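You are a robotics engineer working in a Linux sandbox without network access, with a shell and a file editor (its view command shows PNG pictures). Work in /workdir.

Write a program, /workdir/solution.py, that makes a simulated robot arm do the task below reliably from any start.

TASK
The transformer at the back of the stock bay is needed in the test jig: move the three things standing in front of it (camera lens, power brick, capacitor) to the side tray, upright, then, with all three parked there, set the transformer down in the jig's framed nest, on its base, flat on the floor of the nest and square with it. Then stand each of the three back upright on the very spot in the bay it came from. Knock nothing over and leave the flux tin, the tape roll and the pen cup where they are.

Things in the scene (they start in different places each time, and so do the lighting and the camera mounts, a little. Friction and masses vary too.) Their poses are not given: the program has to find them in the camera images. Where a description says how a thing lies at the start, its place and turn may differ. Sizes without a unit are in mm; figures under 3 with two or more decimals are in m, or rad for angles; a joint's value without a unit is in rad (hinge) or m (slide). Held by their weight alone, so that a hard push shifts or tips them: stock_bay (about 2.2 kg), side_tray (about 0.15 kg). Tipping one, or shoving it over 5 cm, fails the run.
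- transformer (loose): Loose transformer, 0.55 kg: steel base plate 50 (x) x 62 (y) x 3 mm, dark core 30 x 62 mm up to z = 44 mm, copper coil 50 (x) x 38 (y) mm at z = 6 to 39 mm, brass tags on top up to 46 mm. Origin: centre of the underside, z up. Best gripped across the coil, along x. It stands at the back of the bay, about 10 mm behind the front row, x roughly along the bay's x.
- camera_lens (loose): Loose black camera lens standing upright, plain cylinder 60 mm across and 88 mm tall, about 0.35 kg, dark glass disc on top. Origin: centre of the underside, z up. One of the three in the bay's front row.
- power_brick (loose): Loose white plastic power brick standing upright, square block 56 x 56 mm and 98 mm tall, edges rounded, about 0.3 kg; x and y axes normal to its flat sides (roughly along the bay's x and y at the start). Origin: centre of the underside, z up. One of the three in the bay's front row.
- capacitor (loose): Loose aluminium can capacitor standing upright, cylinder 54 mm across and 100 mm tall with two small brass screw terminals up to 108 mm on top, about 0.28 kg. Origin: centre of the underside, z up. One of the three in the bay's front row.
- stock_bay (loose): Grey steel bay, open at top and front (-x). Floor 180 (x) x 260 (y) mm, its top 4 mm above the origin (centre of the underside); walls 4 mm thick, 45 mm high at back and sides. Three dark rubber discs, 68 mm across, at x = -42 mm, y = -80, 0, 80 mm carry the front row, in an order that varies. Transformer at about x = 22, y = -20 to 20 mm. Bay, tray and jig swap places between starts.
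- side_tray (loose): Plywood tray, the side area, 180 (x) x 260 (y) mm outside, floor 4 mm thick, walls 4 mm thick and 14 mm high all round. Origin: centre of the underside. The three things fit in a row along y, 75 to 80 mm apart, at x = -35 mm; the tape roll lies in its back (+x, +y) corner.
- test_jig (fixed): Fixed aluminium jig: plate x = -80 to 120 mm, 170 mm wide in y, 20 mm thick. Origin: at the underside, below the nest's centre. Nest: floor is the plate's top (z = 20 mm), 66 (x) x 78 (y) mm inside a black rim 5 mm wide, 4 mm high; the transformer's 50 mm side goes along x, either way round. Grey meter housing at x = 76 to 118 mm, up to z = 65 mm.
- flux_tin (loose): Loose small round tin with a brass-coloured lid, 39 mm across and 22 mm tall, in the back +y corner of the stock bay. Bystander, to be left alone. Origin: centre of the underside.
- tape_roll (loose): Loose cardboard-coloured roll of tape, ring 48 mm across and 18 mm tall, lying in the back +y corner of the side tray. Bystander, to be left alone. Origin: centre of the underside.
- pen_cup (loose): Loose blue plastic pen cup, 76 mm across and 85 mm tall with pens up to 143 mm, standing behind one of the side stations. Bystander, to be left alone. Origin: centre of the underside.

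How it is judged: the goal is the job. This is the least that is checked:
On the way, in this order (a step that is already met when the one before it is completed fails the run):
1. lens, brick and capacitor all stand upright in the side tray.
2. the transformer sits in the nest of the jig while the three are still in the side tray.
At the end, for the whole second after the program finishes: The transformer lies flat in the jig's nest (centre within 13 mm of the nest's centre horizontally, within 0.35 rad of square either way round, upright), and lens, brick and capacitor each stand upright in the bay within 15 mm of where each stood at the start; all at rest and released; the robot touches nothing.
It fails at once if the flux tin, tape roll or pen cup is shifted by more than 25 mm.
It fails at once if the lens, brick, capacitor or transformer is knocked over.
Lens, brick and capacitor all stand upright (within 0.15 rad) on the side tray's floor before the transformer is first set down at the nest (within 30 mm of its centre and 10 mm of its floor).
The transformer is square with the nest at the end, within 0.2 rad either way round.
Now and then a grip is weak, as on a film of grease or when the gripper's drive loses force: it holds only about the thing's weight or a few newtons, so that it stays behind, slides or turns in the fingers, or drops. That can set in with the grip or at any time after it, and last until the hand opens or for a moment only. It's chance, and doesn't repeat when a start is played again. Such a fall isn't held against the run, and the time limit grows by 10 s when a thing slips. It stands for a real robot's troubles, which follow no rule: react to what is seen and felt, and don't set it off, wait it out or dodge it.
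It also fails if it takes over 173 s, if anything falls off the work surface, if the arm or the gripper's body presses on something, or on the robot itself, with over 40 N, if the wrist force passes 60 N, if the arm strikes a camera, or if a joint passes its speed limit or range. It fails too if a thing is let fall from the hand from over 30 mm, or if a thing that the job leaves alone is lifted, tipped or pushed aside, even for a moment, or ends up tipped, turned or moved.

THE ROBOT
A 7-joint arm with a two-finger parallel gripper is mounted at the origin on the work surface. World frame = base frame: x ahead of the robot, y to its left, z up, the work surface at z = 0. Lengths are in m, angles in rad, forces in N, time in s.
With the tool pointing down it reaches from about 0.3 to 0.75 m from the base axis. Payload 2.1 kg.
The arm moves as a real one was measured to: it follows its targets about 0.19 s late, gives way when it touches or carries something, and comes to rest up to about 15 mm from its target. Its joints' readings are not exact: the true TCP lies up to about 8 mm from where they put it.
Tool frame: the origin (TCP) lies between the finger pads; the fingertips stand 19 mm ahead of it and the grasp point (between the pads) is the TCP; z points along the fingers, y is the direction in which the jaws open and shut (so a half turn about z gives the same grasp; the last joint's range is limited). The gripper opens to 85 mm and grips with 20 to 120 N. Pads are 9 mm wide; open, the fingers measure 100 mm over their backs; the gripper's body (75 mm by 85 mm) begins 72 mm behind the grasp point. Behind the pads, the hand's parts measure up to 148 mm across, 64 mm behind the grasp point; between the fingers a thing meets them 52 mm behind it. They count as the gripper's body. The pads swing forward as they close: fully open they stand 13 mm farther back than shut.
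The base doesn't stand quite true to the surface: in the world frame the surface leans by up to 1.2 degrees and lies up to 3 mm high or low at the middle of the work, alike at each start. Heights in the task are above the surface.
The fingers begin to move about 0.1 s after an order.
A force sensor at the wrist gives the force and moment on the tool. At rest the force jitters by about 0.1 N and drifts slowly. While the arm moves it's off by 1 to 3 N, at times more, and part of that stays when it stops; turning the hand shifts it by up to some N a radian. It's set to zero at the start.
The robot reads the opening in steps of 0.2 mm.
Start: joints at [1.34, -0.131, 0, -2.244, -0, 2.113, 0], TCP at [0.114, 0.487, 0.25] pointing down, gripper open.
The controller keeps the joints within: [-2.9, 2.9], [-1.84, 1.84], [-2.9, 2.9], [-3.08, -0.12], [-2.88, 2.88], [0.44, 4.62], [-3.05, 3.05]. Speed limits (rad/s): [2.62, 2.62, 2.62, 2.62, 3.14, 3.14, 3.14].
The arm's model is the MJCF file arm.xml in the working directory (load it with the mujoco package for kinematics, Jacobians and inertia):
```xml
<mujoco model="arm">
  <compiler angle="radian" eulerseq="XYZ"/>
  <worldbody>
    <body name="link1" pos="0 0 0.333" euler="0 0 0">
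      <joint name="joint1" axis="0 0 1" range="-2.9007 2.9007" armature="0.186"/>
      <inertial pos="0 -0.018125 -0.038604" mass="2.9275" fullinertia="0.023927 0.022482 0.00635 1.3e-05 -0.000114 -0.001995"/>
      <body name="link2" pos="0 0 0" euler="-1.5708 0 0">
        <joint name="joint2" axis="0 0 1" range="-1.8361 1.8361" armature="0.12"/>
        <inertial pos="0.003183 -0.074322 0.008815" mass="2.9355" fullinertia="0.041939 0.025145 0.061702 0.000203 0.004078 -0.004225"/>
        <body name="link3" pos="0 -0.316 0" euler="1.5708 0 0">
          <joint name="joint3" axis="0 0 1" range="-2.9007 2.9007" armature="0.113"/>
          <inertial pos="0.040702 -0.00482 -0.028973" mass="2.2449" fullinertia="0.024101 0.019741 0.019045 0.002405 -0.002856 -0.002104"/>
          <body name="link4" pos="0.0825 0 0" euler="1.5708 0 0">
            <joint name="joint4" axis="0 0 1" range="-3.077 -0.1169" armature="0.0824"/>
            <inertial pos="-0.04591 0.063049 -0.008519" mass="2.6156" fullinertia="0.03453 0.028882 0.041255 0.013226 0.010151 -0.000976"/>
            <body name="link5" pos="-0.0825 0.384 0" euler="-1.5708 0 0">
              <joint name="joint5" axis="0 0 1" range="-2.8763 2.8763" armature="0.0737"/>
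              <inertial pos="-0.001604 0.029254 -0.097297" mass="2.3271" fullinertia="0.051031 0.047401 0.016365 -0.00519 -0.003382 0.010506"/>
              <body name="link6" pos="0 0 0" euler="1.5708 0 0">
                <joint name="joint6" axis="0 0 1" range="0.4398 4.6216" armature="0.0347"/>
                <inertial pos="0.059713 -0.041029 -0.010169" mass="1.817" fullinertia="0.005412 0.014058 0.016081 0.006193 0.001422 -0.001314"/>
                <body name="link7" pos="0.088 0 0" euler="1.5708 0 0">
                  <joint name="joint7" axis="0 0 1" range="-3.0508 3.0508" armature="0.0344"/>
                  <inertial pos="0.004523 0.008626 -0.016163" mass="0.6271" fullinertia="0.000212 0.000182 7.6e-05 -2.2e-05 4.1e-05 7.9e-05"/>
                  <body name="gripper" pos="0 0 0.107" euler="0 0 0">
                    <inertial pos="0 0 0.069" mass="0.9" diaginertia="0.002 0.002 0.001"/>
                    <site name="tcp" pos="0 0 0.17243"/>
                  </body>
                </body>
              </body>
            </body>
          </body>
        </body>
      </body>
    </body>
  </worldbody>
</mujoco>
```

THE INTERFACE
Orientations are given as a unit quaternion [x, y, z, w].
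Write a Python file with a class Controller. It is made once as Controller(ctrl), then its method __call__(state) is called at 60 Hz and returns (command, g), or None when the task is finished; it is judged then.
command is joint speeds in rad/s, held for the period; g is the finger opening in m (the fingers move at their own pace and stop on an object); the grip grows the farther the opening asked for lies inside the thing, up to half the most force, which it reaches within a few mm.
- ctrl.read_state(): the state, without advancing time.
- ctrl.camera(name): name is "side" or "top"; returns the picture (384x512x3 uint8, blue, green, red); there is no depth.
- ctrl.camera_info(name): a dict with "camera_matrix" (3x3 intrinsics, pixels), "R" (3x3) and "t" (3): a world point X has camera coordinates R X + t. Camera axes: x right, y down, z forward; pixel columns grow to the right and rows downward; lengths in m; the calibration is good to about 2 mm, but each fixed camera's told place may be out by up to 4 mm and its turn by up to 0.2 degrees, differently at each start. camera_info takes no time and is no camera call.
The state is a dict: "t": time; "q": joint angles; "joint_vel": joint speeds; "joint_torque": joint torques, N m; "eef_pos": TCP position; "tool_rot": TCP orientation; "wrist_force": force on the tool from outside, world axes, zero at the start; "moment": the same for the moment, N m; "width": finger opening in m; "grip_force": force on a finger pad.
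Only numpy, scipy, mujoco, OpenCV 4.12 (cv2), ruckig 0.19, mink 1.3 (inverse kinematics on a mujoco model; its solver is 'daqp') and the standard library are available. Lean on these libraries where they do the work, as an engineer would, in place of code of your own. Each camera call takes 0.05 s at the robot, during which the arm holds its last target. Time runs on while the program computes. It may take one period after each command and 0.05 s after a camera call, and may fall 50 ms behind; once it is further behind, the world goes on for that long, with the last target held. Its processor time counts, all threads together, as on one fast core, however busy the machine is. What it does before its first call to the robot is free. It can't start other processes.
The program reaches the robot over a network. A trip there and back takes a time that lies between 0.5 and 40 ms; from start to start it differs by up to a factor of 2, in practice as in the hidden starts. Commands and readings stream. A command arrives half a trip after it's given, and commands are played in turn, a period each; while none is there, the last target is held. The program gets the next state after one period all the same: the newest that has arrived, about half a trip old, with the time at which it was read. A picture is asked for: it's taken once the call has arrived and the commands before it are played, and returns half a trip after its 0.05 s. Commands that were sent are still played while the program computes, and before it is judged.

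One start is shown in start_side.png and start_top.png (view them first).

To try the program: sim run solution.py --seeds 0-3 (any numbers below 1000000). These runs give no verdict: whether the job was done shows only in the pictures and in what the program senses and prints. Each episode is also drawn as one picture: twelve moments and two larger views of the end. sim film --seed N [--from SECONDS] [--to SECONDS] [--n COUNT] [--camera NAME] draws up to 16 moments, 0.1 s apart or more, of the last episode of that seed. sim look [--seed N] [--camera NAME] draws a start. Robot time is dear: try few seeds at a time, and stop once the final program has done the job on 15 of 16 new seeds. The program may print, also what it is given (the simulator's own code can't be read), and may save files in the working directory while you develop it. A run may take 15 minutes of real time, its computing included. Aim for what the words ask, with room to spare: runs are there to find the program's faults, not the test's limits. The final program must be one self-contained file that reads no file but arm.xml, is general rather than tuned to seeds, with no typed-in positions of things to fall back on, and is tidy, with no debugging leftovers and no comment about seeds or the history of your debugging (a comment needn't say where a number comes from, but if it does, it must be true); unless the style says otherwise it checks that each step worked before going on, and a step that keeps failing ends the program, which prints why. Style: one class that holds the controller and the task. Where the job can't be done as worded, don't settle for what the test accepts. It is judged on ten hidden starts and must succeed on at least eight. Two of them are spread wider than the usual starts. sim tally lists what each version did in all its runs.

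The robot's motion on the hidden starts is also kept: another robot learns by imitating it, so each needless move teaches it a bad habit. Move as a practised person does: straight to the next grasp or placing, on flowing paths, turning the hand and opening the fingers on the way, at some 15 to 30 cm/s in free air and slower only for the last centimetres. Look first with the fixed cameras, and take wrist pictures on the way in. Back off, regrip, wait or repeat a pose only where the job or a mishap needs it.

View /workdir/start_side.png

View /workdir/start_top.png

```bash
cd /workdir; ls -la; sim --help; sim run --help; sim look --help; sim film --help; nproc; python -V; pip list 2>/dev/null
```

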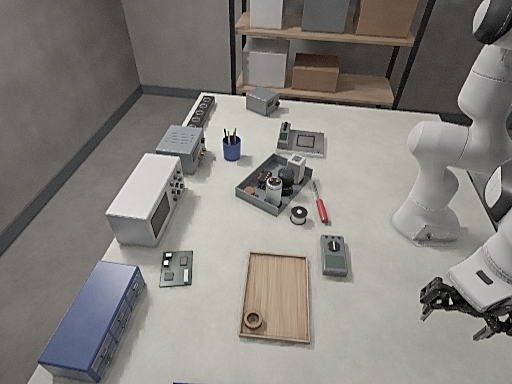

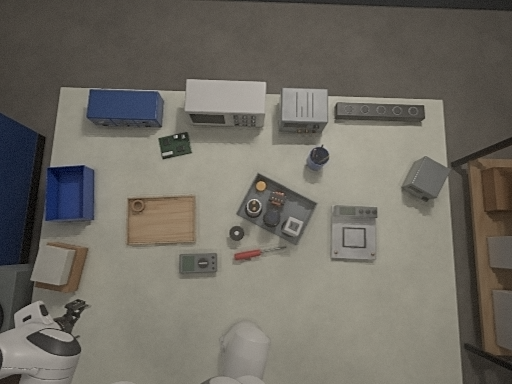

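```text
total 552
drwxr-xr-x  3 agent agent   4096 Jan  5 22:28 .
drwxr-xr-x 23 root  root    4096 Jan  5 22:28 ..
-rw-r--r--  1 agent agent   2520 Jan  1  1970 arm.xml
drwxr-xr-x  2 agent agent   4096 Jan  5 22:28 pics
-rw-r--r--  1 agent agent 286797 Jan  1  1970 start_side.png
-rw-r--r--  1 agent agent 257178 Jan  1  1970 start_top.png
usage: sim [-h] {run,look,film,tally} ...

positional arguments:
  {run,look,film,tally}

options:
  -h, --help            show this help message and exit
usage: sim run [-h] [--seeds SEEDS] [--film] program

positional arguments:
  program

options:
  -h, --help     show this help message and exit
  --seeds SEEDS
  --film
usage: sim look [-h] [--seed SEED] [--camera CAMERA]

options:
  -h, --help       show this help message and exit
  --seed SEED
  --camera CAMERA
usage: sim film [-h] [--seed SEED] [--from START] [--to STOP] [--n N]
                [--camera CAMERA]

options:
  -h, --help       show this help message and exit
  --seed SEED
  --from START
  --to STOP
  --n N
  --camera CAMERA
4
Python 3.13.15
```

```bash
cd /workdir; mkdir -p data dev; cat > dev/grab.py <<'E'
import numpy as np, pickle, time, os
class Controller:
    def __init__(s, ctrl):
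        s.c=ctrl
        d={'st':ctrl.read_state()}
        for n in ('top','side'):
            d[n]=[ctrl.camera(n) for _ in range(4)]; d[n+'_i']=ctrl.camera_info(n)
        k=len(os.listdir('/workdir/data'))
        pickle.dump(d,open('/workdir/data/g%d.pkl'%time.time_ns(),'wb'))
        print(d['st'],d['top_i'],d['side_i'],ctrl.read_state()['t'])
    def __call__(s,st): return None
E
time sim run dev/grab.py --seeds 0; ls data pics; sim look --seed 1; sim tally
```

```text
seed 0: ran (1.72 s)
  peaks (forces smoothed over 0.04 s; joint_speed as a share of its limit): {'wrist_N': 0.03, 'joint_speed': 0.0}
  printed:
    {'t': 0.0, 'q': array([ 1.33999332e+00, -1.31418138e-01,  1.29461527e-05, -2.24476371e+00,
            9.63032084e-09,  2.11269418e+00,  1.26649674e-05]), 'joint_vel': array([-3.88601505e-03, -1.44315630e-03, -3.02890000e-03, -4.66880938e-05,
            1.84087726e-03,  5.70618039e-03,  4.49368013e-04]), 'joint_torque': array([ -0.15780281, -26.03659948,  -0.22324278,  23.31432289,
             0.68342268,   2.42020143,   0.05644067]), 'eef_pos': array([0.11429351, 0.48640233, 0.24998811]), 'tool_rot': array([ 7.83823646e-01,  6.20983402e-01, -2.54761183e-04,  2.02916435e-04]), 'wrist_force': array([0., 0., 0.]), 'moment': array([-0.00352302, -0.00227882, -0.00529918]), 'grip_force': 0.0, 'width': 0.085337} {'camera_matrix': array([[325.32438721,   0.        , 255.85398367],
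           [  0.        , 325.32438721, 192.62767263],
           [  0.        ,   0.        ,   1.        ]]), 'R': array([[-0.00584008, -0.99992954,  0.01033478],
           [-0.98458101,  0.00394291, -0.1748848 ],
           [ 0.17483173, -0.01119677, -0.98453466]]), 't': array([-0.02332289,  0.55927388,  1.17430181])} {'camera_matrix': array([[323.05796669,   0.        , 251.45369759],
           [  0.        , 323.05796669, 194.15921559],
           [  0.        ,   0.        ,   1.        ]]), 'R': array([[-0.98415648, -0.17602643,  0.02122996],
           [-0.13690335,  0.67835953, -0.72186274],
           [ 0.11266538, -0.71333235, -0.69171054]]), 't': array([0.54952751, 0.11980714, 1.08624741])} 0.4167
1 run
data:
g1799188145469895376.pkl

pics:
picture: /workdir/pics/look_1.png
version 1, dev/grab.py: 1 runs, on seeds 0; peak wrist force 0 N, highest fall 0 mm, largest shift of a thing to be left alone 0 mm
The program as it stands hasn't run.

real	0m2.733s
user	0m0.020s
sys	0m0.004s
```

```bash
cd /workdir; sim run dev/grab.py --seeds 1-23 | grep seed; cd data; i=0; for f in $(ls g*.pkl); do echo $f; done | wc -l; cd ..; python -c "
import cv2;print(cv2.imread('pics/look_1.png').shape)"; ls pics
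```

View /workdir/pics/look_1.png

```text
seed 1: ran (1.72 s)
seed 2: ran (1.72 s)
seed 3: ran (1.72 s)
seed 4: ran (1.72 s)
seed 5: ran (1.72 s)
seed 6: ran (1.72 s)
seed 7: ran (1.72 s)
seed 8: ran (1.72 s)
seed 9: ran (1.72 s)
seed 10: ran (1.72 s)
seed 11: ran (1.72 s)
seed 12: ran (1.72 s)
seed 13: ran (1.72 s)
seed 14: ran (1.72 s)
seed 15: ran (1.72 s)
seed 16: ran (1.72 s)
seed 17: ran (1.72 s)
seed 18: ran (1.72 s)
seed 19: ran (1.72 s)
seed 20: ran (1.72 s)
seed 21: ran (1.72 s)
seed 22: ran (1.72 s)
seed 23: ran (1.72 s)
24
(384, 512, 3)
look_1.png
```

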